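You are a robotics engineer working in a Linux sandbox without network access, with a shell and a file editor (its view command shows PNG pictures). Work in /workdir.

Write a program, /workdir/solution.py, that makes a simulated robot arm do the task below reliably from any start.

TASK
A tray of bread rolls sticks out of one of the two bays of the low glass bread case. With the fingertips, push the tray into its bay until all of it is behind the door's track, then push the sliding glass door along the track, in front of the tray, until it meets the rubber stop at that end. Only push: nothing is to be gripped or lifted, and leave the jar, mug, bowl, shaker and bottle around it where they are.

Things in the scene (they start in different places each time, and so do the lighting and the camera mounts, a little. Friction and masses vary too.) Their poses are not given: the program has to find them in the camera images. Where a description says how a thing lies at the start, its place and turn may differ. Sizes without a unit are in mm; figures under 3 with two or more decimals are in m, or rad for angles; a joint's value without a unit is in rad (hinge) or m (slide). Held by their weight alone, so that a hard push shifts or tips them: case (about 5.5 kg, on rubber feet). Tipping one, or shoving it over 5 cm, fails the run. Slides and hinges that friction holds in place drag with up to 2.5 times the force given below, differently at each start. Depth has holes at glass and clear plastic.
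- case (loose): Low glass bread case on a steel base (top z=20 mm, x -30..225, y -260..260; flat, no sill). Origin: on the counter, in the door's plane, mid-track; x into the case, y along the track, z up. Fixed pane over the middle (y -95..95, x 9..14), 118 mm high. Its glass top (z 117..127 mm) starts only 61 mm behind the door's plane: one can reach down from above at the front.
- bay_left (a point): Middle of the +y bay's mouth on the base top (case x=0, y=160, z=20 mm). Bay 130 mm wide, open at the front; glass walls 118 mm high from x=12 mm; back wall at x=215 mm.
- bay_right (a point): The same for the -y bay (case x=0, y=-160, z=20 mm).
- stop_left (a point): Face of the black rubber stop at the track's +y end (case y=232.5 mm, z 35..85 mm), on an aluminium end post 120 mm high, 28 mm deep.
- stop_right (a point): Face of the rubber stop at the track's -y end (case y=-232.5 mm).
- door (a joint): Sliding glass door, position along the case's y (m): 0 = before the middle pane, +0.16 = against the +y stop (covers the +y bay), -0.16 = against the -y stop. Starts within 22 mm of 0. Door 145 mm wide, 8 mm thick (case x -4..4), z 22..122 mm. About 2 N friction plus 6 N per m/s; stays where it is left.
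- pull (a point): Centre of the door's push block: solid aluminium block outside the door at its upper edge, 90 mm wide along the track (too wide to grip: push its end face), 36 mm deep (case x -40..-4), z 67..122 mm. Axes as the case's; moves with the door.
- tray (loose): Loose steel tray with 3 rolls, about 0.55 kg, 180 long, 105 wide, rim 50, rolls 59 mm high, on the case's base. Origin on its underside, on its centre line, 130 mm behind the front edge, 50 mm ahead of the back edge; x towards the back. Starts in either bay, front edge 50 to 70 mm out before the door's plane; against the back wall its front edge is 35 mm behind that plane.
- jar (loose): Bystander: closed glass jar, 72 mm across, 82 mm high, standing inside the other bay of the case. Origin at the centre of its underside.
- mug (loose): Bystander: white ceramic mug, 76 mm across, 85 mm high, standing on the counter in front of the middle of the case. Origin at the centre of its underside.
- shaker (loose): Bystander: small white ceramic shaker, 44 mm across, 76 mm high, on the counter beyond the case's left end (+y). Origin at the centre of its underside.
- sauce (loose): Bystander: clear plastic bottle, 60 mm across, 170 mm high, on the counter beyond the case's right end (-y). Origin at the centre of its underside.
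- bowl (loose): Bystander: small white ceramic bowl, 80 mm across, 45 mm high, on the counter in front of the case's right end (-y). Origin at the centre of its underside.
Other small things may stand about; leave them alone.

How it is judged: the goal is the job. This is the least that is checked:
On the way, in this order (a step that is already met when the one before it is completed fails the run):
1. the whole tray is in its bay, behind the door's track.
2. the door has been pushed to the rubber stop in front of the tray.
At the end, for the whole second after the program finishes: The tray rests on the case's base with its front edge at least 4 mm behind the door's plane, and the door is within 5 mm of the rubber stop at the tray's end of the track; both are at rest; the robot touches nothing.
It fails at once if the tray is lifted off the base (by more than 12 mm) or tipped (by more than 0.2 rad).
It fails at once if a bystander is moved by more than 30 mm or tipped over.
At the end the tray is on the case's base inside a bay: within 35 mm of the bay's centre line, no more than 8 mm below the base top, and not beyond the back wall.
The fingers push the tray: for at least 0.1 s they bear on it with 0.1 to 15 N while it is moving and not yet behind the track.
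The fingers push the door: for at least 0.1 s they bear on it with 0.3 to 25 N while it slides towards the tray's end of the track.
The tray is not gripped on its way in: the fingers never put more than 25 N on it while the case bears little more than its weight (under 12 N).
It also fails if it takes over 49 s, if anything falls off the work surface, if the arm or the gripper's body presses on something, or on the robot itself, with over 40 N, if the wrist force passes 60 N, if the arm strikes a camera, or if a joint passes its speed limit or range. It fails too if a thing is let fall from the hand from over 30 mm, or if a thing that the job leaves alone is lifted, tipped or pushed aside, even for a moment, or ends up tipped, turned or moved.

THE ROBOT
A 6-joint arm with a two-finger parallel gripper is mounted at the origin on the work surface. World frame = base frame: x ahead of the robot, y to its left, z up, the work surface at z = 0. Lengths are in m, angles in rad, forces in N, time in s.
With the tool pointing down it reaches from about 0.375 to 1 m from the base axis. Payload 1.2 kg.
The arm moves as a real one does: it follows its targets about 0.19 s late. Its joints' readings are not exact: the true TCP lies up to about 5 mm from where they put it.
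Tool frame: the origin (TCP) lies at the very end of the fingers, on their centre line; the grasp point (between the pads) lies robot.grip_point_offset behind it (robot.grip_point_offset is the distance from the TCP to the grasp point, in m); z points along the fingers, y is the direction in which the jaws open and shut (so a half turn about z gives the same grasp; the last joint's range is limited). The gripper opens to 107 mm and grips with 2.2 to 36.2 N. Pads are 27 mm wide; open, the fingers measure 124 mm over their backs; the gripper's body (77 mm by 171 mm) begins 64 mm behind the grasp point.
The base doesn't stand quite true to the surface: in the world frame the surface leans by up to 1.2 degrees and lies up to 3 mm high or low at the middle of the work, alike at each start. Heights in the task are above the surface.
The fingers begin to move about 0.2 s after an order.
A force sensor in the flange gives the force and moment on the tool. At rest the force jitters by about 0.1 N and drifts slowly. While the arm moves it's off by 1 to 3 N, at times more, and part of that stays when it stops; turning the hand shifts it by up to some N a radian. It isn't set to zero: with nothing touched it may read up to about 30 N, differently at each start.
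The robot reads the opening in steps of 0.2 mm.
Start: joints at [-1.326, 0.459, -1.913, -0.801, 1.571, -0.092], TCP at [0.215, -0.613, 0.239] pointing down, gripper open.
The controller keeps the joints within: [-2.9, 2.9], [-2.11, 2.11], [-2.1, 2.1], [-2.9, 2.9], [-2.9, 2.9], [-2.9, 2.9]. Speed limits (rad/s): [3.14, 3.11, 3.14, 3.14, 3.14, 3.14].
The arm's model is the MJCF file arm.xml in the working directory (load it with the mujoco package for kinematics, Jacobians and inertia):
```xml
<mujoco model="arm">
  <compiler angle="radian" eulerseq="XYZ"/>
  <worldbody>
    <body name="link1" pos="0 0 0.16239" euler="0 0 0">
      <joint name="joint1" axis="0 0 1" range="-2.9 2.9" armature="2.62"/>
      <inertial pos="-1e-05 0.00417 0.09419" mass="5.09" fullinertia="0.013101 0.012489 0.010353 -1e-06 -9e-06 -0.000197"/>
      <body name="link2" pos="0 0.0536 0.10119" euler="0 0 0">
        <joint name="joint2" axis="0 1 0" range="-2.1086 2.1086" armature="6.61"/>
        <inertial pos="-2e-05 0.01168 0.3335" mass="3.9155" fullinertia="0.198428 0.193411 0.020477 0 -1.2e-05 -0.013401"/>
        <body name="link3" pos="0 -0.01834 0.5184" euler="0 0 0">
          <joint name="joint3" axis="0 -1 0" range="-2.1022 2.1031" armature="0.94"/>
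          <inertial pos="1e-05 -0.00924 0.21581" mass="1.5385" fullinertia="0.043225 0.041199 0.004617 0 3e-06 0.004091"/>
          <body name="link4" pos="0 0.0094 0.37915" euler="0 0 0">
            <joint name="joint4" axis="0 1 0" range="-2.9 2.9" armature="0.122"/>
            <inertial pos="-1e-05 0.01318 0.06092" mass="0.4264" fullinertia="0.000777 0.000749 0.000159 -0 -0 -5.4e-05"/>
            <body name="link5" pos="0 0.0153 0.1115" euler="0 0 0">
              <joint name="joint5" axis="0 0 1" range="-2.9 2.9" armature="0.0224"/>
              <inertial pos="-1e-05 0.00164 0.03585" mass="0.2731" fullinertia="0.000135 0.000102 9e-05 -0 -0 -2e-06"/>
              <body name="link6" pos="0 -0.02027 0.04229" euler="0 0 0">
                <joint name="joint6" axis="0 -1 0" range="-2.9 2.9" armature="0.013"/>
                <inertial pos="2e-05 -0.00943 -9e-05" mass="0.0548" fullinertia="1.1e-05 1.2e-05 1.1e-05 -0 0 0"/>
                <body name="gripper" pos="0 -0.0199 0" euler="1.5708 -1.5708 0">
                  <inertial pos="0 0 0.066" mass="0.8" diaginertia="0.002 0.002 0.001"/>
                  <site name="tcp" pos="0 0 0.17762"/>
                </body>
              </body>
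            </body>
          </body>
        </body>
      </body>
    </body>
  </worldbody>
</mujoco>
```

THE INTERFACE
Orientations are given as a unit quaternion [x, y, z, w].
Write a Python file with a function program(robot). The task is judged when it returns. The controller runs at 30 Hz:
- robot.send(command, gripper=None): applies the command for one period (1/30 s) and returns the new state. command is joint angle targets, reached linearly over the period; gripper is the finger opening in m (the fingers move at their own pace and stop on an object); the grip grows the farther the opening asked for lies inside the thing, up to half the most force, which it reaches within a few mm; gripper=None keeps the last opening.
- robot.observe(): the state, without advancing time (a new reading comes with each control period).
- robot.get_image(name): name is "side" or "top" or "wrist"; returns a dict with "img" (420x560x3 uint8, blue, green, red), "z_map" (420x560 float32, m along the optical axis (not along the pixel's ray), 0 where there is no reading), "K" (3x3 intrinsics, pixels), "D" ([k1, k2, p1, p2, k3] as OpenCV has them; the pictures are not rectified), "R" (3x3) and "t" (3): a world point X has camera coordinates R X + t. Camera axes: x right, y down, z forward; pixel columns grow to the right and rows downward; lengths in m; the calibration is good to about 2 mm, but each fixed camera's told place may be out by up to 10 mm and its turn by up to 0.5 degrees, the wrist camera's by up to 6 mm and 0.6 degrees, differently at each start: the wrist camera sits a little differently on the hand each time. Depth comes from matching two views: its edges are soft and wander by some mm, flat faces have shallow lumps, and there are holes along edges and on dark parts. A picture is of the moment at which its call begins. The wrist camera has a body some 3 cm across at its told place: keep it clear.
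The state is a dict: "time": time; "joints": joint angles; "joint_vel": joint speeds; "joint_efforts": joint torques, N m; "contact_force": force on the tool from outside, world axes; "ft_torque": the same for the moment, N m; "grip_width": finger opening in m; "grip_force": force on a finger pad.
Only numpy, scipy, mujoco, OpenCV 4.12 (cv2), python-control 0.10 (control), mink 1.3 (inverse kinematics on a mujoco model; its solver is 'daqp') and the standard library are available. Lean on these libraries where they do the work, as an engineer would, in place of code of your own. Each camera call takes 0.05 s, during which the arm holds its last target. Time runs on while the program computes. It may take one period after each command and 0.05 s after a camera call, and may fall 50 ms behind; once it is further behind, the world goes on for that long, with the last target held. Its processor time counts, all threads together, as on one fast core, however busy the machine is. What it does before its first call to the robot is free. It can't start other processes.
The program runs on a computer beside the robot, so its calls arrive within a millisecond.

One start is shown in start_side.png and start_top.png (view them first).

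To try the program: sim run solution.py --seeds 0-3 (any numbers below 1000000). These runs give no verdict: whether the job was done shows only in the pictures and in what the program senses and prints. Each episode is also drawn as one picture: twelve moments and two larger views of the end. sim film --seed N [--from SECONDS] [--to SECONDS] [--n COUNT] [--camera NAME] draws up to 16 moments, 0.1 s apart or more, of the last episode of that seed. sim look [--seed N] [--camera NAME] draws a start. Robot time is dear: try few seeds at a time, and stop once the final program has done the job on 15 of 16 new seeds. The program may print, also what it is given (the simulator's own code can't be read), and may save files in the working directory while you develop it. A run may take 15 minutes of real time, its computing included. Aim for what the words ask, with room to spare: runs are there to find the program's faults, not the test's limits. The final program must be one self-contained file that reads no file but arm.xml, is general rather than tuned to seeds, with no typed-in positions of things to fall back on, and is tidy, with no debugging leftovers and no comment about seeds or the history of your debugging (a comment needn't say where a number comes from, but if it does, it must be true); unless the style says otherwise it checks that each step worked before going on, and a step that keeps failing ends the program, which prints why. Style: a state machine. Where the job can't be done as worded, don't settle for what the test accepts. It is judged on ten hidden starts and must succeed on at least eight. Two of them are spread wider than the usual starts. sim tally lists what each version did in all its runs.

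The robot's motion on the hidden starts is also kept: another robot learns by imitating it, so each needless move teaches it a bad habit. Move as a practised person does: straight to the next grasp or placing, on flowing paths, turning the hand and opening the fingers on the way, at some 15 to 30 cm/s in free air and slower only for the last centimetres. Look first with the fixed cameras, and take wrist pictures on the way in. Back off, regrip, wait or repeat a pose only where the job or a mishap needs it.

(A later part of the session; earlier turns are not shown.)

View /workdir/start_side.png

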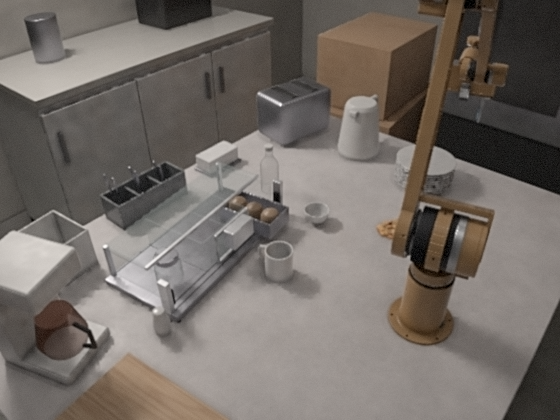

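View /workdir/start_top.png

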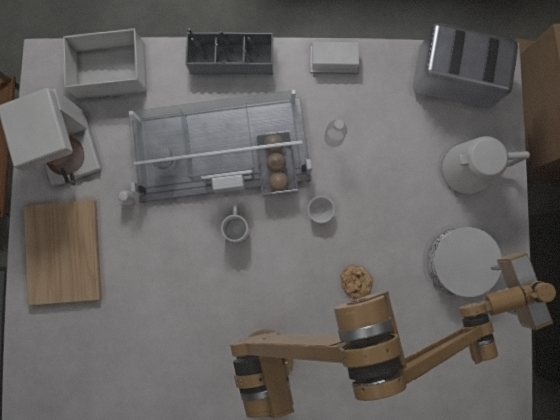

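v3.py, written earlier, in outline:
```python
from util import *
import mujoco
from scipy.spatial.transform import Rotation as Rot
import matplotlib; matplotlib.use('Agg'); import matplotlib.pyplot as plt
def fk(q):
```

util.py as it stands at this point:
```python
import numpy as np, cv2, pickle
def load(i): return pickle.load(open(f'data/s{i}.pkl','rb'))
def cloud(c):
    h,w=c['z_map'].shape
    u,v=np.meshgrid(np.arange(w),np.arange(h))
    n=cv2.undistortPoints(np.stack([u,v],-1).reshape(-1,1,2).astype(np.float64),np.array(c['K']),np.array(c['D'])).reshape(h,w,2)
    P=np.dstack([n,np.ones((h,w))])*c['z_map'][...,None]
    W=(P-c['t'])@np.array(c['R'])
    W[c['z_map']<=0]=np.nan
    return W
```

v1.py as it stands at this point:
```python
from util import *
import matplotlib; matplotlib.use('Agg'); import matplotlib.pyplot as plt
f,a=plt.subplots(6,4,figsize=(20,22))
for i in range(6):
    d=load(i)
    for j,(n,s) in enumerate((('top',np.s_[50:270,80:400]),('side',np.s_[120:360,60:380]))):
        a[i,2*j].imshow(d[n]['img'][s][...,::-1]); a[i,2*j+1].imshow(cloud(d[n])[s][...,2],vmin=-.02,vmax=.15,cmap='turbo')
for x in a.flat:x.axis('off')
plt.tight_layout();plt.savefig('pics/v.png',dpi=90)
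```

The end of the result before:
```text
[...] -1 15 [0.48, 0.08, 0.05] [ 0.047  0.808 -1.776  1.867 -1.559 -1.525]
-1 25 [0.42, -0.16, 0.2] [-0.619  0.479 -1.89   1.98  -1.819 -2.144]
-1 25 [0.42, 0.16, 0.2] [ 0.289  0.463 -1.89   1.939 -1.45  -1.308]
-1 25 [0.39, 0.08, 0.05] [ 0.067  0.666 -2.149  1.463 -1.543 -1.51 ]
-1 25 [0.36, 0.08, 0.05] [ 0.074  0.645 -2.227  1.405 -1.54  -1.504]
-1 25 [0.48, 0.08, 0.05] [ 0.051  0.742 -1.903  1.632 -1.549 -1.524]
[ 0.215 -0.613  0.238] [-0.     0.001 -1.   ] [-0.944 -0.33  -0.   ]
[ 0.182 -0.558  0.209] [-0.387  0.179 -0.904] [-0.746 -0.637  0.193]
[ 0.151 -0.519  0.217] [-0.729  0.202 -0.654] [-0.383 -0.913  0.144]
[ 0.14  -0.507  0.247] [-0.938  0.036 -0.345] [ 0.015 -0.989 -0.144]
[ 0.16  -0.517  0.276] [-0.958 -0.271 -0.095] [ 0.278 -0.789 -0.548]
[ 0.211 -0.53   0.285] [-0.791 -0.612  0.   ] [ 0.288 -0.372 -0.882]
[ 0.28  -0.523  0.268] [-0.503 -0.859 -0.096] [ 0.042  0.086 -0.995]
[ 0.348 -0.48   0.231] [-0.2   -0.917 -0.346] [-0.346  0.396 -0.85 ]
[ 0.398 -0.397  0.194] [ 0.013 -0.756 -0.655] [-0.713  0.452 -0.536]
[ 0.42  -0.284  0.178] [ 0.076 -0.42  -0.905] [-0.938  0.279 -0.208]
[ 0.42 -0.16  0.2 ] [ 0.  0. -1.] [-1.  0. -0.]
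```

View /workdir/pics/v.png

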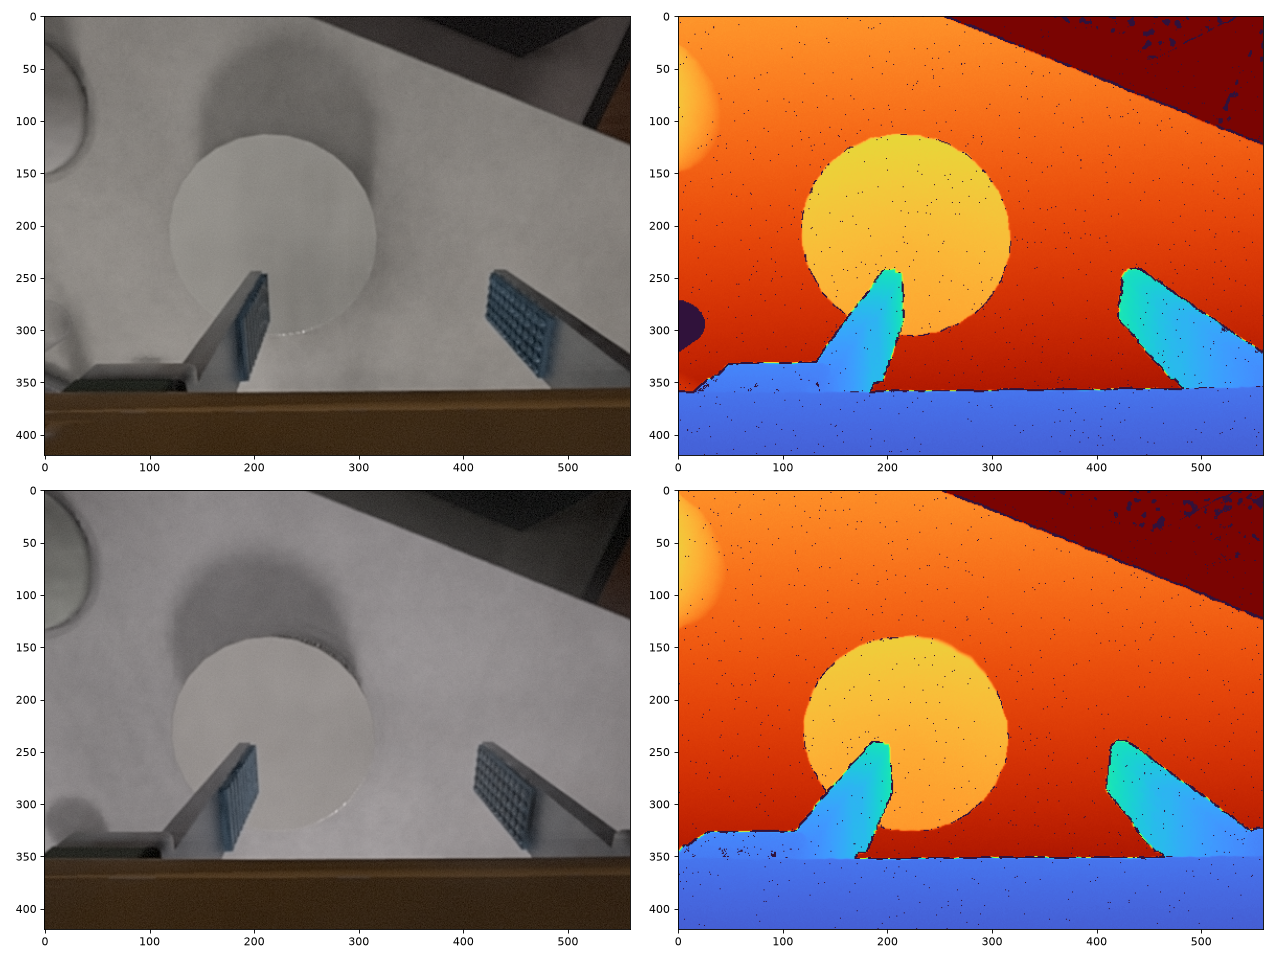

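```bash
cd /workdir; cat > v4.py <<'E'
from v3 import *
f,a=plt.subplots(3,3,figsize=(20,16))
for i in range(6):
    d=load(i); p,R=fk(d['state']['joints']); X=cloud(d['wrist']).reshape(-1,3); X=X[np.isfinite(X[:,0])]; T=(X-p)@R*1000; T=T[(T[:,2]<25)]
    if i<3:
      for k,(u,v,w) in enumerate(((1,2,0),(0,2,1),(1,0,2))):
        a[i,k].scatter(T[:,u],T[:,v],c=T[:,w],s=1,cmap='turbo'); a[i,k].set_aspect('equal'); a[i,k].grid()
    out=[]
    for s in (1,-1):
        F=T[(s*T[:,1]>35)&(s*T[:,1]<80)&(T[:,2]>-35)&(T[:,2]<15)&(abs(T[:,0])<30)]
        out+=[np.percentile(F[:,0],[3,50,90]),np.percentile(F[:,1],[50]),np.percentile(F[:,2],[97,99])]
    print(i,*out)
plt.tight_layout();plt.savefig('pics/v.png',dpi=90)
E
python v4.py
```

View /workdir/pics/v.png

```text
0 [-14.099   1.775  10.323] [54.72] [-2.093  6.011] [-17.369   4.846   9.918] [-52.718] [3.478 9.371]
1 [-13.543   2.63   10.831] [49.176] [-1.794  7.1  ] [-15.129   4.877  10.654] [-58.6] [-0.39   8.566]
2 [-15.532   0.377   8.481] [53.879] [-1.149  5.944] [-17.051   3.938   8.971] [-53.712] [1.32  8.993]
3 [-11.388   5.069  13.572] [53.328] [-2.935  6.623] [-13.637   7.868  13.625] [-54.395] [-0.416  6.525]
4 [-9.058  6.335 14.984] [53.032] [2.358 6.804] [-11.899   8.861  14.296] [-54.51] [ 5.658 10.263]
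5 [-7.005  8.394 17.176] [54.213] [-0.345  6.089] [-7.483 12.335 17.8  ] [-52.954] [3.672 8.015]
```

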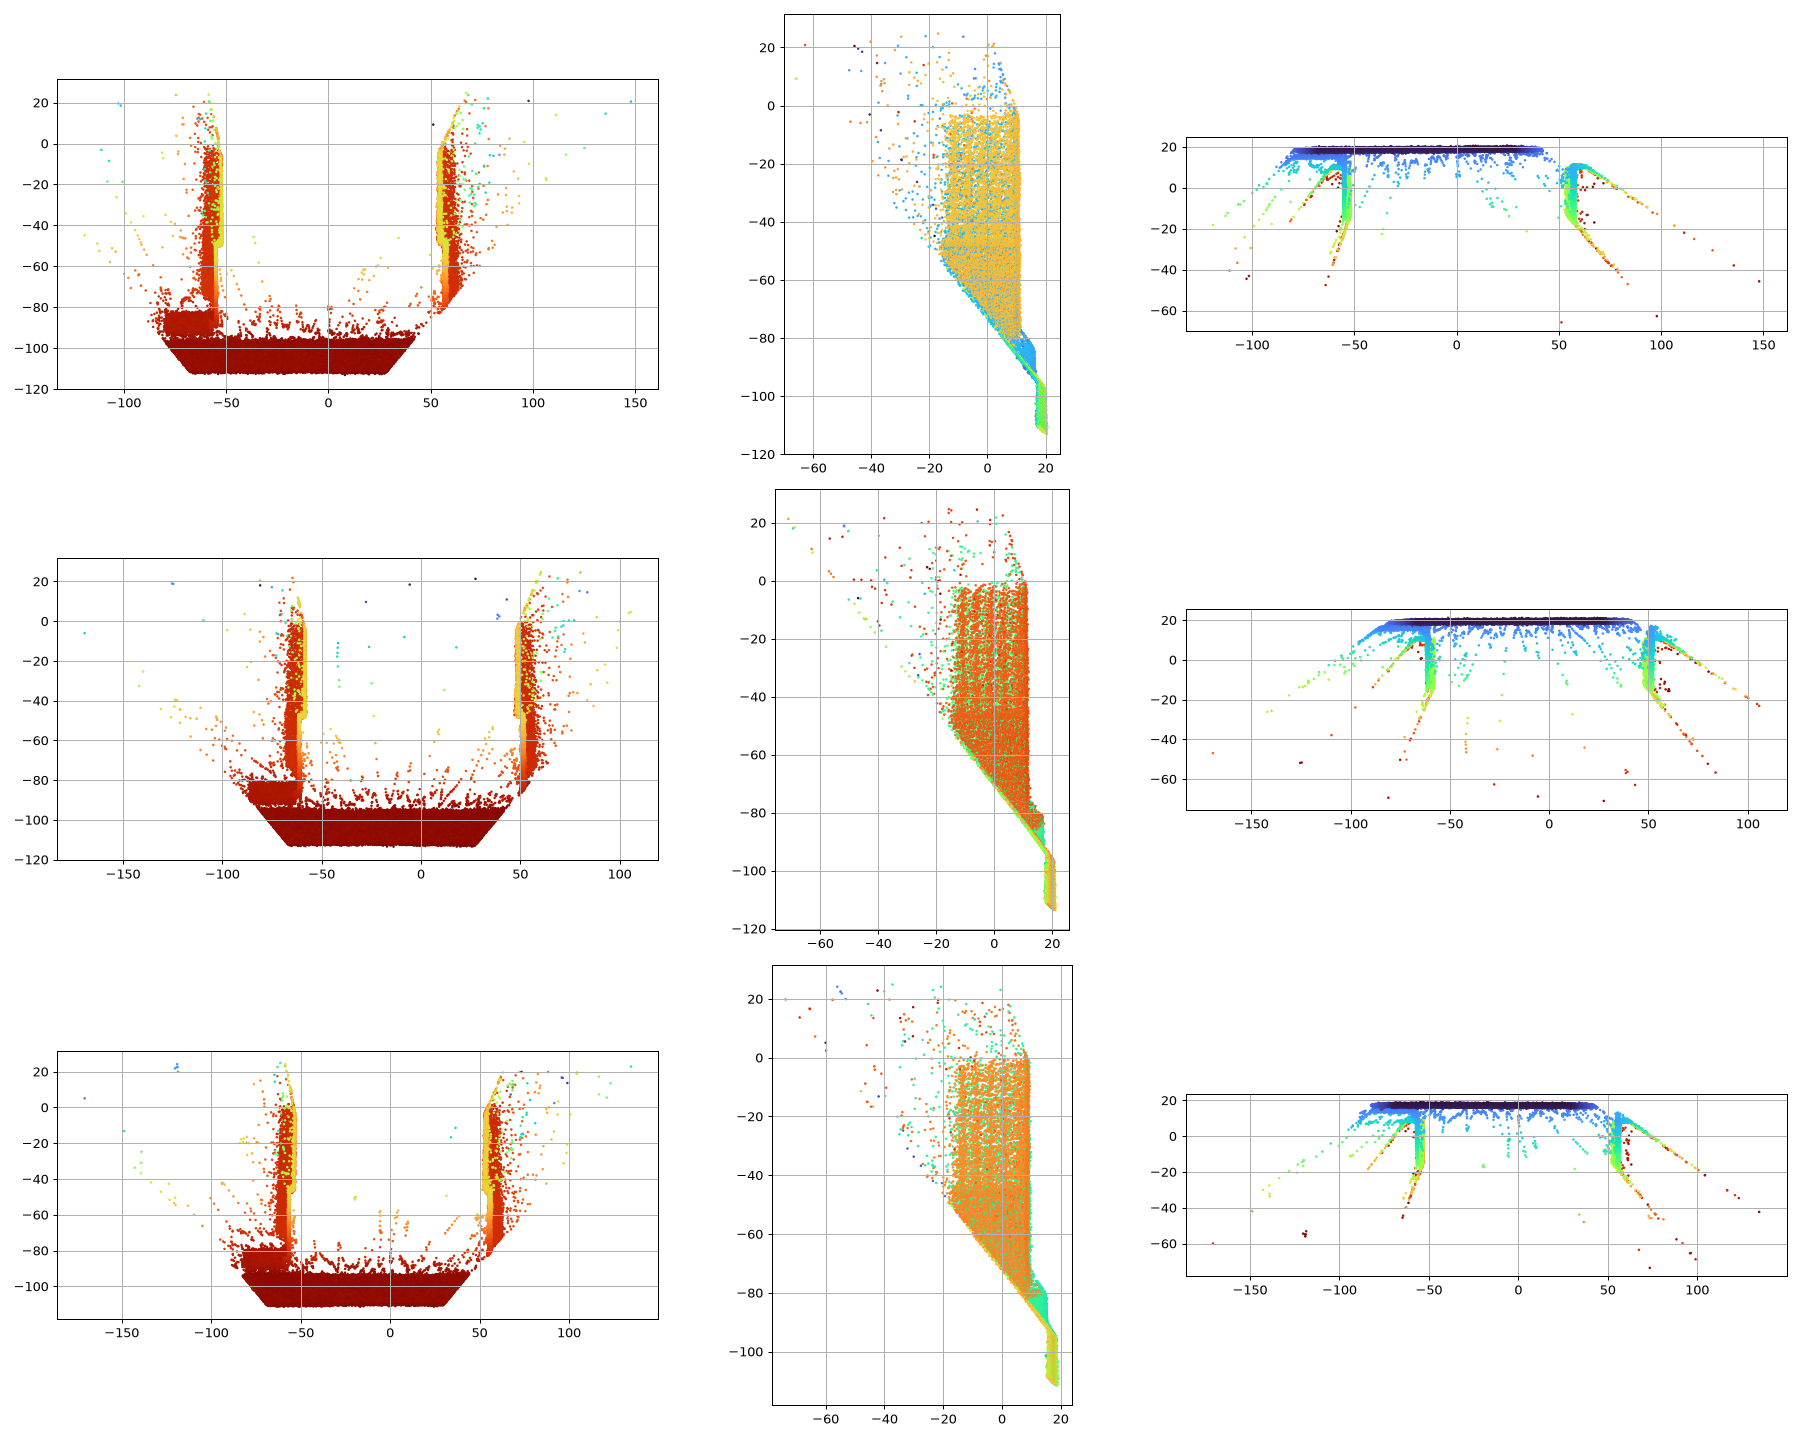

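```bash
cd /workdir; cat > solution.py <<'E'
"""Push the tray of rolls into its bay, then slide the glass door shut in front of it.

Both pushes are made with the shut fingertips and with one attitude of the hand: its long
side points into the bay, and it leans back a little to stay clear of the glass top.
Lengths are in m. Unless said otherwise, places are in the case's frame: origin on the
counter at mid-track, x into the case, y along the track, z up.
"""
from collections import Counter
from dataclasses import dataclass
from enum import Enum, auto

import cv2
import mink
import mujoco
import numpy as np
from scipy.interpolate import BPoly
from scipy.spatial.transform import Rotation

# The case, its door and the tray.
GLASS_TOP_Z = 0.127
GLASS_SIZE = np.array([0.150, 0.483])   # the hole that the glass top leaves in the depth
GLASS_CENTRE_X = 0.144
RAIL_X = 0.066                          # middle of the opaque front edge of the glass top
POST_Y = 0.249                          # middle of an end post
BAY_Y = 0.160
DOOR_SHUT_Y = 0.160
BLOCK_HALF_WIDTH = 0.045
BLOCK_TOP_Z = 0.122

# The hand.
FINGER_HALF_WIDTH = 0.0135
FINGER_THICKNESS = 0.0085
LEAN = np.radians(12)

# The pushes.
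LOOK_Z = 0.17                           # fingertip height for the wrist picture on the way in
TRAY_PUSH_Z = 0.048
TRAY_GOAL_X = 0.028                     # front edge: the tray stops just short of the back wall
TRAY_CLEAR_X = 0.016                    # front edge: the least that counts as behind the track
DOOR_PUSH_X = -0.025
DOOR_PUSH_Z = 0.099
OVER_BLOCK_Z = BLOCK_TOP_Z + 0.022
DOOR_TOLERANCE = 0.004
RUN_UP = 0.022                          # gap between the fingers and a thing before its push

# Speeds (m/s), acceleration (m/s^2), times (s) and forces (N).
FREE_SPEED = 0.28
TRAY_SPEED = 0.08
DOOR_SPEED = 0.12
TOUCH_SPEED = 0.04
SEAT_SPEED = 0.014
LOOK_SPEED = 0.15
ACCELERATION = 0.7
PERIOD = 1 / 30
LAG = 0.19
WRIST_TURN_TIME = 2.3
STOP_FORCE = 5.0
BLOCKED_FORCE = 15.0
MAX_TRIES = 3


class StepFailed(Exception):
    """A step did not work. `retry` is the state to go on from, or None to give up."""

    def __init__(self, why, retry=None):
        super().__init__(why)
        self.retry = retry


@dataclass
class Frame:
    """A frame given by its axes (columns) and its origin in the world."""
    axes: np.ndarray
    origin: np.ndarray

    def to_world(self, points):
        return np.asarray(points) @ self.axes.T + self.origin

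    def from_world(self, points):
        return (np.asarray(points) - self.origin) @ self.axes


def unit(vector):
    return vector / np.linalg.norm(vector)


# ---------------------------------------------------------------- perception

def camera_frame(picture):
    axes = np.asarray(picture["R"]).T
    return Frame(axes, -axes @ picture["t"])


def pixel_rays(picture, pixels):
    """Rays of unit depth through the (column, row) pixels, in the camera's frame."""
    flat = cv2.undistortPoints(pixels.reshape(-1, 1, 2).astype(float),
                               np.asarray(picture["K"]), np.asarray(picture["D"]))[:, 0]
    return np.c_[flat, np.ones(len(flat))]


def point_cloud(picture, stride=1, max_jump=None):
    """World points of a depth picture, without those at depth steps above `max_jump`."""
    depth = picture["z_map"]
    valid = depth > 0
    if max_jump is not None:
        kernel = np.ones((3, 3), np.uint8)
        nearest = cv2.erode(np.where(valid, depth, depth.max()), kernel)
        valid &= cv2.dilate(depth, kernel) - nearest < max_jump
    rows, cols = (stride * index for index in np.nonzero(valid[::stride, ::stride]))
    points = pixel_rays(picture, np.c_[cols, rows]) * depth[rows, cols, None]
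    return camera_frame(picture).to_world(points)


def around(centre, reach):
    return centre - reach, centre + reach


def crop(points, x, y, z):
    """The points inside a box given by three (low, high) ranges."""
    for axis, (low, high) in enumerate((x, y, z)):
        points = points[(points[:, axis] > low) & (points[:, axis] < high)]
    return points


class NotSeen(Exception):
    """Something that should be in a picture is not."""


def expect(what, points, least):
    if len(points) < least:
        raise NotSeen(f"cannot see {what}")
    return points


def middle(values):
    """Halfway between the two ends of a spread of values, ignoring strays."""
    return np.percentile(values, [2, 98]).mean()


def fit_counter(cloud):
    """The counter's plane as (normal, offset): normal . point = offset."""
    points = expect("the counter", cloud[np.abs(cloud[:, 2]) < 0.04][::10], 500)
    design = np.c_[points[:, :2], np.ones(len(points))]
    inliers = np.ones(len(points), bool)
    for tolerance in (0.02, 0.012, 0.008, 0.008):
        fit = np.linalg.lstsq(design[inliers], points[inliers, 2], rcond=None)[0]
        inliers = np.abs(design @ fit - points[:, 2]) < tolerance
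    normal = unit(np.array([-fit[0], -fit[1], 1.0]))
    return normal, fit[2] * normal[2]


def case_axes(along_track, normal, place):
    """The case's axes, with x pointing away from the robot."""
    inward = unit(np.cross(along_track, normal))
    inward *= np.sign(inward @ place)
    return np.c_[inward, np.cross(normal, inward), normal]


def find_glass_top(picture, normal, offset):
    """A first guess of the case's frame, from the rectangle without depth that its top makes."""
    hole = cv2.medianBlur((picture["z_map"] <= 0).astype(np.uint8), 5)
    wider_than_bottle = cv2.getStructuringElement(cv2.MORPH_ELLIPSE, (33, 33))
    hole = cv2.morphologyEx(hole, cv2.MORPH_OPEN, wider_than_bottle)
    camera = camera_frame(picture)
    for outline in cv2.findContours(hole, cv2.RETR_EXTERNAL, cv2.CHAIN_APPROX_NONE)[0]:
        rays = pixel_rays(picture, outline) @ camera.axes.T
        depths = (offset + GLASS_TOP_Z - normal @ camera.origin) / (rays @ normal)
        edge = camera.origin + rays * depths[:, None]
        centre, size, degrees = cv2.minAreaRect(edge[:, :2].astype(np.float32))
        if np.all(np.abs(np.sort(size) - GLASS_SIZE) < 0.035):
            angle = np.radians(degrees + (90 if size[1] > size[0] else 0))
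            centre = np.r_[centre, edge[:, 2].mean()]
            axes = case_axes([np.cos(angle), np.sin(angle), 0], normal, centre)
            return Frame(axes, centre - axes @ [GLASS_CENTRE_X, 0, GLASS_TOP_Z])
    raise NotSeen("cannot see the case's glass top")


def find_case(picture, cloud):
    """The case's frame from the top camera: its track runs between the two end posts."""
    normal, offset = fit_counter(cloud)
    guess = find_glass_top(picture, normal, offset)
    points = guess.from_world(cloud)
    feet = []
    for side in (1, -1):
        top = crop(points, around(0, 0.035), around(side * POST_Y, 0.03), (0.10, 0.14))
        feet.append(guess.to_world(expect("an end post", top, 8).mean(axis=0) * [1, 1, 0]))
    origin = np.mean(feet, axis=0)
    return Frame(case_axes(feet[0] - feet[1], normal, origin), origin)


def tray_overhang(points, side):
    """The points of whatever sticks out before a bay (+1 left, -1 right) at a tray's height."""
    return crop(points, (-0.045, -0.016), around(side * BAY_Y, 0.072), (0.038, 0.09))


def find_tray_side(points):
    side = max((1, -1), key=lambda s: len(tray_overhang(points, s)))
    expect("a tray sticking out", tray_overhang(points, side), 100)
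    return side


def find_tray_y(points, side):
    return middle(expect("the tray", tray_overhang(points, side), 100)[:, 1])


def find_tray_front(points, tray_y):
    """The x of the tray's front edge in each of several strips across its width."""
    tray = crop(points, (-0.095, 0.055), around(tray_y, 0.045), (0.038, 0.078))
    strip = np.floor((tray[:, 1] - tray_y) / 0.015)
    fronts = [np.percentile(tray[strip == k, 0], 3) for k in np.unique(strip)
              if np.count_nonzero(strip == k) >= 15]
    return expect("the tray's front edge", np.array(fronts), 2)


def find_door(points):
    """The door's place along the track, from the top of its push block."""
    top = crop(points, (-0.034, -0.012), around(0, 0.222), around(BLOCK_TOP_Z, 0.012))
    return middle(expect("the door's push block", top, 60)[:, 1])


def find_wrist_camera_error(points, opening):
    """How far off the wrist camera sees the open fingers, all in the tool's frame."""
    fingers = [expect("the fingers", crop(points, around(0, 0.025),
                                          around(side * opening / 2, 0.02), (-0.04, -0.01)), 100)
               for side in (1, -1)]
    near_edge = np.mean([np.percentile(finger[:, 0], 92) for finger in fingers])
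    between_pads = np.mean([np.median(finger[finger[:, 0] < near_edge - 0.004, 1])
                            for finger in fingers])
    return np.array([near_edge - FINGER_HALF_WIDTH, between_pads, 0.0])


# -------------------------------------------------------------------- motion

def bezier(controls, count):
    return BPoly(np.asarray(controls)[:, None, :], [0, 1])(np.linspace(0, 1, count))


def rounded(corners, radii):
    """The line through `corners`, each inner one cut from its radius before to its radius after."""
    pieces = [corners[:1]]
    for before, corner, after, radius in zip(corners, corners[1:], corners[2:], radii):
        ends = [corner + (other - corner) * min(0.5, radius / np.linalg.norm(other - corner))
                for other in (before, after)]
        pieces.append(bezier([ends[0], corner, ends[1]], 60))
    return np.vstack(pieces + [corners[-1:]])


def resample(points, at, along):
    return np.column_stack([np.interp(at, along, column) for column in points.T])


def paced(path, speed_limit=lambda points: FREE_SPEED, first_speed=0.0, last_speed=0.0):
    """One point of the path per period, within the speed limit and easing through bends."""
    along = np.r_[0, np.cumsum(np.linalg.norm(np.diff(path, axis=0), axis=1))]
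    even, step = np.linspace(0, along[-1], int(along[-1] / 0.001) + 4, retstep=True)
    points = resample(path, even, along)
    bend = np.linalg.norm(np.gradient(np.gradient(points, step, axis=0), step, axis=0), axis=1)
    squared = np.minimum(np.square(speed_limit(points)), ACCELERATION / (bend + 1e-6))
    squared[[0, -1]] = first_speed ** 2, last_speed ** 2
    gain = 2 * ACCELERATION * even
    squared = np.minimum.accumulate(squared - gain) + gain
    squared = np.minimum.accumulate((squared + gain)[::-1])[::-1] - gain
    speeds = np.sqrt(squared.clip(0))
    times = np.r_[0, np.cumsum(2 * step / (speeds[:-1] + speeds[1:]))]
    ticks = np.linspace(0, times[-1], int(np.ceil(times[-1] / PERIOD)) + 1)[1:]
    return resample(points, ticks, times)


class Arm:
    """Kinematics and streaming of targets. Places here are in the world frame."""

    # Tool down with the wrist folded back under the forearm, which reaches close to the base.
    FOLDED = np.array([0.0, 0.6, -1.8, 2.2, -np.pi / 2, 0.0])
    MAX_JOINT_STEP = 2.5 * PERIOD

    def __init__(self, robot):
        model = mujoco.MjModel.from_xml_path("arm.xml")
        self.configuration = mink.Configuration(model)
        self.limits = [mink.ConfigurationLimit(model, min_distance_from_limits=0.02)]
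        self.pose_task = mink.FrameTask("tcp", "site", position_cost=1.0, orientation_cost=0.02)
        self.place_task = mink.FrameTask("tcp", "site", position_cost=1.0, orientation_cost=0.0)
        self.wrist_task = mink.PostureTask(model, cost=[0, 0, 0, 1, 1, 1])
        self.robot = robot
        self.state = robot.observe()
        self.joints = np.array(self.state["joints"])
        self.attitude = self.tool(self.joints).axes

    def tool(self, joints):
        self.configuration.update(np.asarray(joints))
        pose = self.configuration.get_transform_frame_to_world("tcp", "site")
        return Frame(pose.rotation().as_matrix(), pose.translation().copy())

    @property
    def target(self):
        return self.tool(self.joints).origin

    @property
    def place(self):
        return self.tool(self.state["joints"]).origin

    @property
    def force(self):
        return np.asarray(self.state["contact_force"])

    def solve(self, place, joints, wrist=None, rounds=3):
        """Joints near `joints` for the TCP at `place`, in the hand's attitude or with `wrist`."""
        tasks = [self.pose_task]
        if wrist is not None:
            self.wrist_task.set_target(wrist)
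            tasks = [self.place_task, self.wrist_task]
        tasks[0].set_target(mink.SE3.from_rotation_and_translation(
            mink.SO3.from_matrix(self.attitude), place))
        self.configuration.update(joints)
        for _ in range(rounds):
            step = mink.solve_ik(self.configuration, tasks, 1.0, "daqp", damping=1e-6,
                                 limits=self.limits)
            self.configuration.integrate_inplace(step, 1.0)
        return self.configuration.q

    def step(self, place, wrist=None):
        change = self.solve(place, self.joints, wrist) - self.joints
        self.joints = self.joints + change / max(1, np.abs(change).max() / self.MAX_JOINT_STEP)
        self.state = self.robot.send(self.joints, gripper=0.0)

    def follow(self, places, until=lambda: False):
        """Send one place per period. Returns whether `until` cut the move short."""
        for place in places:
            self.step(place)
            if until():
                return True
        return False

    def catch_up(self, until=lambda: False):
        """Let the arm arrive at its last target."""
        return self.follow([self.target] * round(LAG / PERIOD), until)

    def swing_to(self, goal, attitude):
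        """Arch over the counter, folding the wrist on the way, and come down through `goal`."""
        self.attitude = attitude
        start, first = self.target, self.joints
        last = self.solve(goal, self.FOLDED, rounds=20)
        outward = unit((start + goal) * [1, 1, 0])
        bow = 0.18 * np.linalg.norm(goal - start) * outward
        arch = bezier([start, 0.6 * start + 0.4 * goal + bow + [0, 0, 0.13],
                       goal + [0, 0, 0.14], goal], 1500)
        speed = min(FREE_SPEED, 1.25 * np.linalg.norm(goal - start) / WRIST_TURN_TIME)
        places = paced(arch, lambda points: speed, last_speed=min(speed, LOOK_SPEED))
        for place, share in zip(places, np.linspace(0, 1, len(places) + 1)[1:]):
            self.step(place, first + (last - first) * share ** 2 * (3 - 2 * share))


def hand_attitude(case, side):
    """Fingers down and leaning into the bay, the wrist camera towards the middle of the case."""
    fingers = np.array([np.sin(LEAN), 0, -np.cos(LEAN)])
    camera = np.array([0, -side, 0])
    return case.axes @ np.c_[camera, np.cross(fingers, camera), fingers]
E
cat > t1.py <<'E'
from solution import *
from util import load
import time, itertools
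np.set_printoptions(precision=3,suppress=True,linewidth=170)
class Fake:
    def __init__(s): s.q=np.array([-1.326,0.459,-1.913,-0.801,1.571,-0.092]); s.log=[s.q]
    def observe(s): return dict(joints=s.q,contact_force=np.zeros(3))
    def send(s,q,gripper=None): s.q=q.copy(); s.log.append(s.q); return s.observe()
if __name__=='__main__':
  for i in range(6):
    d=load(i)
    for n in ('top','top2'):
        t=time.process_time(); c=point_cloud(d[n]); case=find_case(d[n],c); P=case.from_world(c); s=find_tray_side(P); y=find_tray_y(P,s)
        rail=crop(P,(.04,.1),(-.2,.2),(.112,.14))
        print(i,case.origin,np.degrees(np.arctan2(case.axes[1,0],case.axes[0,0])).round(2),s,round(y,4),find_tray_front(P,y),round(find_door(P),4),'rail',np.median(rail,0),round(time.process_time()-t,3))
    a=Arm(Fake()); print('  cam',1000*find_wrist_camera_error(a.tool(d['state']['joints']).from_world(point_cloud(d['wrist'],1,.008)),.1066), 'kettle',np.percentile(crop(c,(.38,.6),(-.75,-.48),(0,.4))[:,2],99.5), crop(c,(.36,.6),(-.75,-.48),(0.15,.26)).mean(0))
  hand=np.array([[x,y,z] for x in(-.0385,.0385) for y in(-.0855,.0855) for z in(-.088,-.16)]+[[0,0,0],[.085,-.02,-.157]])
  for s,x,y,yaw in itertools.product((1,-1),(.45,.53,.6),(-.12,0,.12),(-.25,.25)):
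    case=Frame(Rotation.from_euler('z',yaw).as_matrix(),np.array([x,y,0])); f=Fake(); a=Arm(f); g=case.to_world([-.1,s*.16,LOOK_Z])
    a.swing_to(g,hand_attitude(case,s)); Q=np.array(f.log); T=[a.tool(q) for q in Q]; low=[t.to_world(hand)[:,2].min() for t in T]
    p=case.to_world([-.1,s*.16,.048]); q=a.solve(p,a.joints,rounds=20)
    print(s,x,y,yaw,'T %.2f vmax %.2f q3 %.2f q4 %.2f q6 %.2f low %.3f top %.3f err %.4f rot %.3f | q3 %.2f e %.4f'%(len(Q)/30,abs(np.diff(Q,axis=0)).max()*30,Q[:,2].min(),Q[:,3].max(),Q[-1,5],min(low[:int(.75*len(Q))]),max(t.origin[2] for t in T),np.linalg.norm(T[-1].origin-g),Rotation.from_matrix(T[-1].axes.T@a.attitude).magnitude(),q[2],np.linalg.norm(a.tool(q).origin-p)))
E
OMP_NUM_THREADS=1 OPENBLAS_NUM_THREADS=1 python t1.py
```

```text
0 [ 0.507 -0.008  0.006] -8.74 -1 -0.1575 [-0.058 -0.057 -0.057 -0.057 -0.056 -0.058] -0.0203 rail [0.068 0.038 0.124] 0.106
0 [ 0.508 -0.008  0.006] -8.91 -1 -0.1586 [-0.056 -0.056 -0.056 -0.057 -0.057 -0.059] -0.0194 rail [0.067 0.035 0.124] 0.099
  cam [-3.259  1.043  0.   ] kettle 0.2084878311551635 [ 0.574 -0.588  0.191]
1 [ 0.521  0.028 -0.003] 7.62 -1 -0.1644 [-0.055 -0.054 -0.054 -0.056 -0.056 -0.057] 0.0126 rail [0.067 0.023 0.124] 0.077
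1 [ 0.52   0.026 -0.003] 7.77 -1 -0.1633 [-0.056 -0.054 -0.055 -0.055 -0.055 -0.056] 0.0143 rail [0.068 0.027 0.124] 0.071
  cam [-2.642 -4.769  0.   ] kettle 0.1959905126898296 [ 0.572 -0.603  0.181]
2 [0.555 0.054 0.011] -6.97 -1 -0.1559 [-0.061 -0.06  -0.062 -0.063 -0.062 -0.063] 0.0059 rail [0.068 0.011 0.123] 0.069
2 [0.556 0.053 0.011] -6.93 -1 -0.1552 [-0.063 -0.063 -0.064 -0.064 -0.063 -0.064] 0.0058 rail [0.067 0.051 0.124] 0.071
  cam [-4.713  0.055  0.   ] kettle 0.20222548713340927 [ 0.592 -0.631  0.18 ]
3 [ 0.544 -0.001  0.003] 1.56 -1 -0.1629 [-0.055 -0.054 -0.054 -0.055 -0.053 -0.053] 0.0041 rail [0.068 0.048 0.124] 0.071
3 [ 0.543 -0.001  0.002] 1.41 -1 -0.1624 [-0.056 -0.055 -0.055 -0.053 -0.052 -0.05 ] 0.0049 rail [0.069 0.033 0.124] 0.072
  cam [ 0.197 -0.571  0.   ] kettle 0.210609959328321 [ 0.544 -0.595  0.195]
4 [ 0.522 -0.077 -0.007] -7.42 -1 -0.157 [-0.049 -0.048 -0.049 -0.049 -0.05  -0.05 ] 0.0153 rail [0.069 0.025 0.125] 0.08
4 [ 0.524 -0.077 -0.007] -7.26 -1 -0.1565 [-0.051 -0.05  -0.05  -0.051 -0.051 -0.05 ] 0.0148 rail [0.068 0.022 0.124] 0.072
  cam [ 1.277 -0.719  0.   ] kettle 0.19767347302819158 [ 0.578 -0.562  0.182]
5 [ 0.491 -0.073  0.003] -4.2 1 0.1619 [-0.069 -0.066 -0.067 -0.066 -0.067 -0.068] 0.0214 rail [ 0.066 -0.025  0.124] 0.073
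5 [ 0.493 -0.073  0.003] -4.21 1 0.1612 [-0.068 -0.069 -0.07  -0.069 -0.068] 0.0209 rail [ 0.064 -0.017  0.124] 0.073
  cam [4.092 0.61  0.   ] kettle 0.20671637079837268 [ 0.574 -0.629  0.189]
1 0.45 -0.12 -0.25 T 3.03 vmax 1.54 q3 -2.08 q4 2.05 q6 -1.30 low 0.211 top 0.301 err 0.0000 rot 0.000 | q3 -1.99 e 0.0000
1 0.45 -0.12 0.25 T 2.80 vmax 1.71 q3 -2.08 q4 2.08 q6 -2.02 low 0.205 top 0.301 err 0.0003 rot 0.154 | q3 -2.08 e 0.0004
1 0.45 0 -0.25 T 3.43 vmax 1.34 q3 -2.08 q4 2.13 q6 -0.98 low 0.216 top 0.302 err 0.0000 rot 0.000 | q3 -1.87 e 0.0000
1 0.45 0 0.25 T 3.23 vmax 1.47 q3 -2.08 q4 1.98 q6 -1.61 low 0.205 top 0.301 err 0.0000 rot 0.023 | q3 -2.08 e 0.0002
1 0.45 0.12 -0.25 T 3.87 vmax 1.24 q3 -2.08 q4 2.27 q6 -0.73 low 0.220 top 0.303 err 0.0000 rot 0.000 | q3 -1.65 e 0.0000
1 0.45 0.12 0.25 T 3.63 vmax 1.34 q3 -2.08 q4 2.05 q6 -1.27 low 0.209 top 0.302 err 0.0000 rot 0.000 | q3 -1.98 e 0.0000
1 0.53 -0.12 -0.25 T 3.13 vmax 1.49 q3 -2.08 q4 2.17 q6 -1.30 low 0.209 top 0.299 err 0.0000 rot 0.000 | q3 -1.76 e 0.0000
1 0.53 -0.12 0.25 T 2.87 vmax 1.70 q3 -2.08 q4 2.04 q6 -1.99 low 0.205 top 0.300 err 0.0000 rot 0.000 | q3 -2.01 e 0.0000
1 0.53 0 -0.25 T 3.53 vmax 1.30 q3 -2.08 q4 2.24 q6 -1.04 low 0.212 top 0.299 err 0.0000 rot 0.000 | q3 -1.65 e 0.0000
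1 0.53 0 0.25 T 3.27 vmax 1.45 q3 -2.08 q4 2.06 q6 -1.65 low 0.207 top 0.301 err 0.0000 rot 0.000 | q3 -1.95 e 0.0000
1 0.53 0.12 -0.25 T 3.93 vmax 1.22 q3 -2.07 q4 2.37 q6 -0.82 low 0.214 top 0.299 err 0.0000 rot 0.000 | q3 -1.45 e 0.0000
1 0.53 0.12 0.25 T 3.70 vmax 1.26 q3 -2.08 q4 2.15 q6 -1.37 low 0.210 top 0.302 err 0.0000 rot 0.000 | q3 -1.79 e 0.0000
1 0.6 -0.12 -0.25 T 3.23 vmax 1.45 q3 -1.95 q4 2.28 q6 -1.30 low 0.209 top 0.299 err 0.0000 rot 0.000 | q3 -1.54 e 0.0000
1 0.6 -0.12 0.25 T 2.97 vmax 1.65 q3 -2.08 q4 2.15 q6 -1.96 low 0.205 top 0.299 err 0.0000 rot 0.000 | q3 -1.80 e 0.0000
1 0.6 0 -0.25 T 3.60 vmax 1.33 q3 -1.97 q4 2.35 q6 -1.08 low 0.211 top 0.299 err 0.0000 rot 0.000 | q3 -1.44 e 0.0000
1 0.6 0 0.25 T 3.33 vmax 1.44 q3 -2.08 q4 2.16 q6 -1.68 low 0.207 top 0.299 err 0.0000 rot 0.000 | q3 -1.76 e 0.0000
1 0.6 0.12 -0.25 T 4.00 vmax 1.24 q3 -1.96 q4 2.48 q6 -0.88 low 0.213 top 0.299 err 0.0000 rot 0.000 | q3 -1.23 e 0.0000
1 0.6 0.12 0.25 T 3.77 vmax 1.25 q3 -2.08 q4 2.24 q6 -1.43 low 0.208 top 0.300 err 0.0000 rot 0.000 | q3 -1.61 e 0.0000
-1 0.45 -0.12 -0.25 T 2.40 vmax 2.07 q3 -2.08 q4 2.07 q6 0.94 low 0.212 top 0.299 err 0.0000 rot 0.000 | q3 -1.98 e 0.0000
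-1 0.45 -0.12 0.25 T 2.43 vmax 2.08 q3 -1.93 q4 2.30 q6 0.47 low 0.211 top 0.299 err 0.0000 rot 0.000 | q3 -1.65 e 0.0000
-1 0.45 0 -0.25 T 2.37 vmax 2.06 q3 -2.08 q4 1.99 q6 1.21 low 0.215 top 0.301 err 0.0000 rot 0.025 | q3 -2.08 e 0.0002
-1 0.45 0 0.25 T 2.40 vmax 2.10 q3 -2.07 q4 2.16 q6 0.68 low 0.211 top 0.299 err 0.0000 rot 0.000 | q3 -1.87 e 0.0000
-1 0.45 0.12 -0.25 T 2.73 vmax 1.71 q3 -2.08 q4 2.07 q6 1.63 low 0.211 top 0.305 err 0.0003 rot 0.151 | q3 -2.08 e 0.0004
-1 0.45 0.12 0.25 T 2.63 vmax 1.88 q3 -2.08 q4 2.07 q6 0.96 low 0.214 top 0.300 err 0.0000 rot 0.000 | q3 -1.99 e 0.0000
-1 0.53 -0.12 -0.25 T 2.40 vmax 2.05 q3 -1.99 q4 2.16 q6 1.09 low 0.215 top 0.299 err 0.0000 rot 0.000 | q3 -1.79 e 0.0000
-1 0.53 -0.12 0.25 T 2.40 vmax 2.10 q3 -1.91 q4 2.40 q6 0.59 low 0.211 top 0.299 err 0.0000 rot 0.000 | q3 -1.45 e 0.0000
-1 0.53 0 -0.25 T 2.40 vmax 2.02 q3 -2.08 q4 2.06 q6 1.33 low 0.213 top 0.299 err 0.0000 rot 0.000 | q3 -1.95 e 0.0000
-1 0.53 0 0.25 T 2.40 vmax 2.09 q3 -1.94 q4 2.26 q6 0.78 low 0.212 top 0.299 err 0.0000 rot 0.000 | q3 -1.65 e 0.0000
-1 0.53 0.12 -0.25 T 2.80 vmax 1.69 q3 -2.08 q4 2.03 q6 1.65 low 0.209 top 0.301 err 0.0000 rot 0.000 | q3 -2.01 e 0.0000
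-1 0.53 0.12 0.25 T 2.73 vmax 1.81 q3 -2.04 q4 2.18 q6 1.03 low 0.214 top 0.299 err 0.0000 rot 0.000 | q3 -1.76 e 0.0000
-1 0.6 -0.12 -0.25 T 2.40 vmax 2.04 q3 -1.91 q4 2.25 q6 1.19 low 0.215 top 0.299 err 0.0000 rot 0.000 | q3 -1.61 e 0.0000
-1 0.6 -0.12 0.25 T 2.40 vmax 2.10 q3 -1.91 q4 2.51 q6 0.67 low 0.212 top 0.299 err 0.0000 rot 0.000 | q3 -1.23 e 0.0000
-1 0.6 0 -0.25 T 2.50 vmax 1.93 q3 -1.99 q4 2.16 q6 1.41 low 0.212 top 0.299 err 0.0000 rot 0.000 | q3 -1.76 e 0.0000
-1 0.6 0 0.25 T 2.50 vmax 1.99 q3 -1.91 q4 2.37 q6 0.85 low 0.213 top 0.299 err 0.0000 rot 0.000 | q3 -1.43 e 0.0000
-1 0.6 0.12 -0.25 T 2.90 vmax 1.63 q3 -2.07 q4 2.14 q6 1.68 low 0.209 top 0.299 err 0.0000 rot 0.000 | q3 -1.81 e 0.0000
-1 0.6 0.12 0.25 T 2.87 vmax 1.72 q3 -1.92 q4 2.30 q6 1.07 low 0.215 top 0.299 err 0.0000 rot 0.000 | q3 -1.54 e 0.0000
```

```bash
cd /workdir; cat > t2.py <<'E'
from t1 import *
hand=np.array([[x,y,z] for x in(-.0385,.0385) for y in(-.0855,0,.0855) for z in(-.088,-.16)]+[[0,0,0],[.085,-.02,-.157],[0,0,-.23]])
def run(s,x,y,yaw,b1,b2,h1,h2,TT):
    case=Frame(Rotation.from_euler('z',yaw).as_matrix(),np.array([x,y,0])); f=Fake(); a=Arm(f); a.limits=[]; goal=case.to_world([-.09,s*.16,LOOK_Z])
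    a.attitude=hand_attitude(case,s); start,first=a.target,a.joints; last=a.solve(goal,a.FOLDED,rounds=20)
    o=unit((start+goal)*[1,1,0])*np.linalg.norm(goal-start)
    arch=bezier([start,.6*start+.4*goal+b1*o+[0,0,h1],goal+b2*o+[0,0,h2],goal],1500)
    L=np.linalg.norm(np.diff(arch,axis=0),axis=1).sum()
    sp=min(FREE_SPEED,L/2.1); P=paced(arch,lambda p:sp,last_speed=.15)
    for k,p in enumerate(P):
        u=min(1,(k+1)/min(len(P),TT*30)); a.step(p,first+(last-first)*u*u*(3-2*u))
    Q=np.array(f.log); H=np.vstack([a.tool(q).to_world(hand) for q in Q])
    def cl(c,r,h): return np.hypot((np.linalg.norm(H[:,:2]-c,axis=1)-r).clip(0),(H[:,2]-h).clip(0)).min()
    return Q[:,2].min(),Q[:,2].argmin()/len(Q),L/np.linalg.norm(goal-start),cl([.54,-.58],.1,.21),cl(case.to_world([.03,-.33,0])[:2],.03,.17)
for par in [(.18,0,.13,.14,9),(.18,0,.13,.14,2.3),(.18,.08,.13,.14,2.3),(.12,.1,.13,.14,2.3),(.2,.1,.14,.16,2.3),(.1,.15,.12,.16,2.3),(.1,.05,.2,.2,2.3)]:
    r=np.array([run(*c,*par) for c in [(1,.49,-.07,.1),(1,.53,0,0),(1,.49,.08,.1),(-1,.49,.07,-.1),(-1,.53,0,0),(-1,.49,-.08,-.1)]])
    print(par,'q3',r[:,0].round(2),'at',r[:,1].round(2),'len',r[:,2].mean().round(2),'clear',r[:,3:].min(0))
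E
OMP_NUM_THREADS=1 python t2.py
```

```text
(0.18, 0, 0.13, 0.14, 9) q3 [-2.26 -2.16 -2.26 -2.17 -2.01 -2.03] at [0.62 0.6  0.61 0.64 0.61 0.61] len 1.11 clear [0.072 0.053]
(0.18, 0, 0.13, 0.14, 2.3) q3 [-2.14 -2.04 -2.1  -2.13 -2.   -2.03] at [0.48 0.43 0.41 0.58 0.6  0.61] len 1.11 clear [0.07  0.054]
(0.18, 0.08, 0.13, 0.14, 2.3) q3 [-2.12 -2.01 -2.08 -2.11 -1.97 -2.01] at [0.49 0.42 0.41 0.58 0.6  0.61] len 1.11 clear [0.067 0.051]
(0.12, 0.1, 0.13, 0.14, 2.3) q3 [-2.14 -2.05 -2.11 -2.12 -1.99 -2.01] at [0.48 0.42 0.41 0.58 0.58 0.61] len 1.1 clear [0.072 0.054]
(0.2, 0.1, 0.14, 0.16, 2.3) q3 [-2.09 -1.99 -2.05 -2.09 -1.96 -2.  ] at [0.48 0.41 0.4  0.56 0.6  0.61] len 1.13 clear [0.067 0.061]
(0.1, 0.15, 0.12, 0.16, 2.3) q3 [-2.14 -2.05 -2.11 -2.11 -1.98 -2.01] at [0.48 0.42 0.41 0.58 0.58 0.61] len 1.11 clear [0.073 0.054]
(0.1, 0.05, 0.2, 0.2, 2.3) q3 [-2.15 -2.06 -2.13 -2.12 -2.   -2.03] at [0.47 0.41 0.4  0.54 0.57 0.61] len 1.18 clear [0.105 0.101]
```

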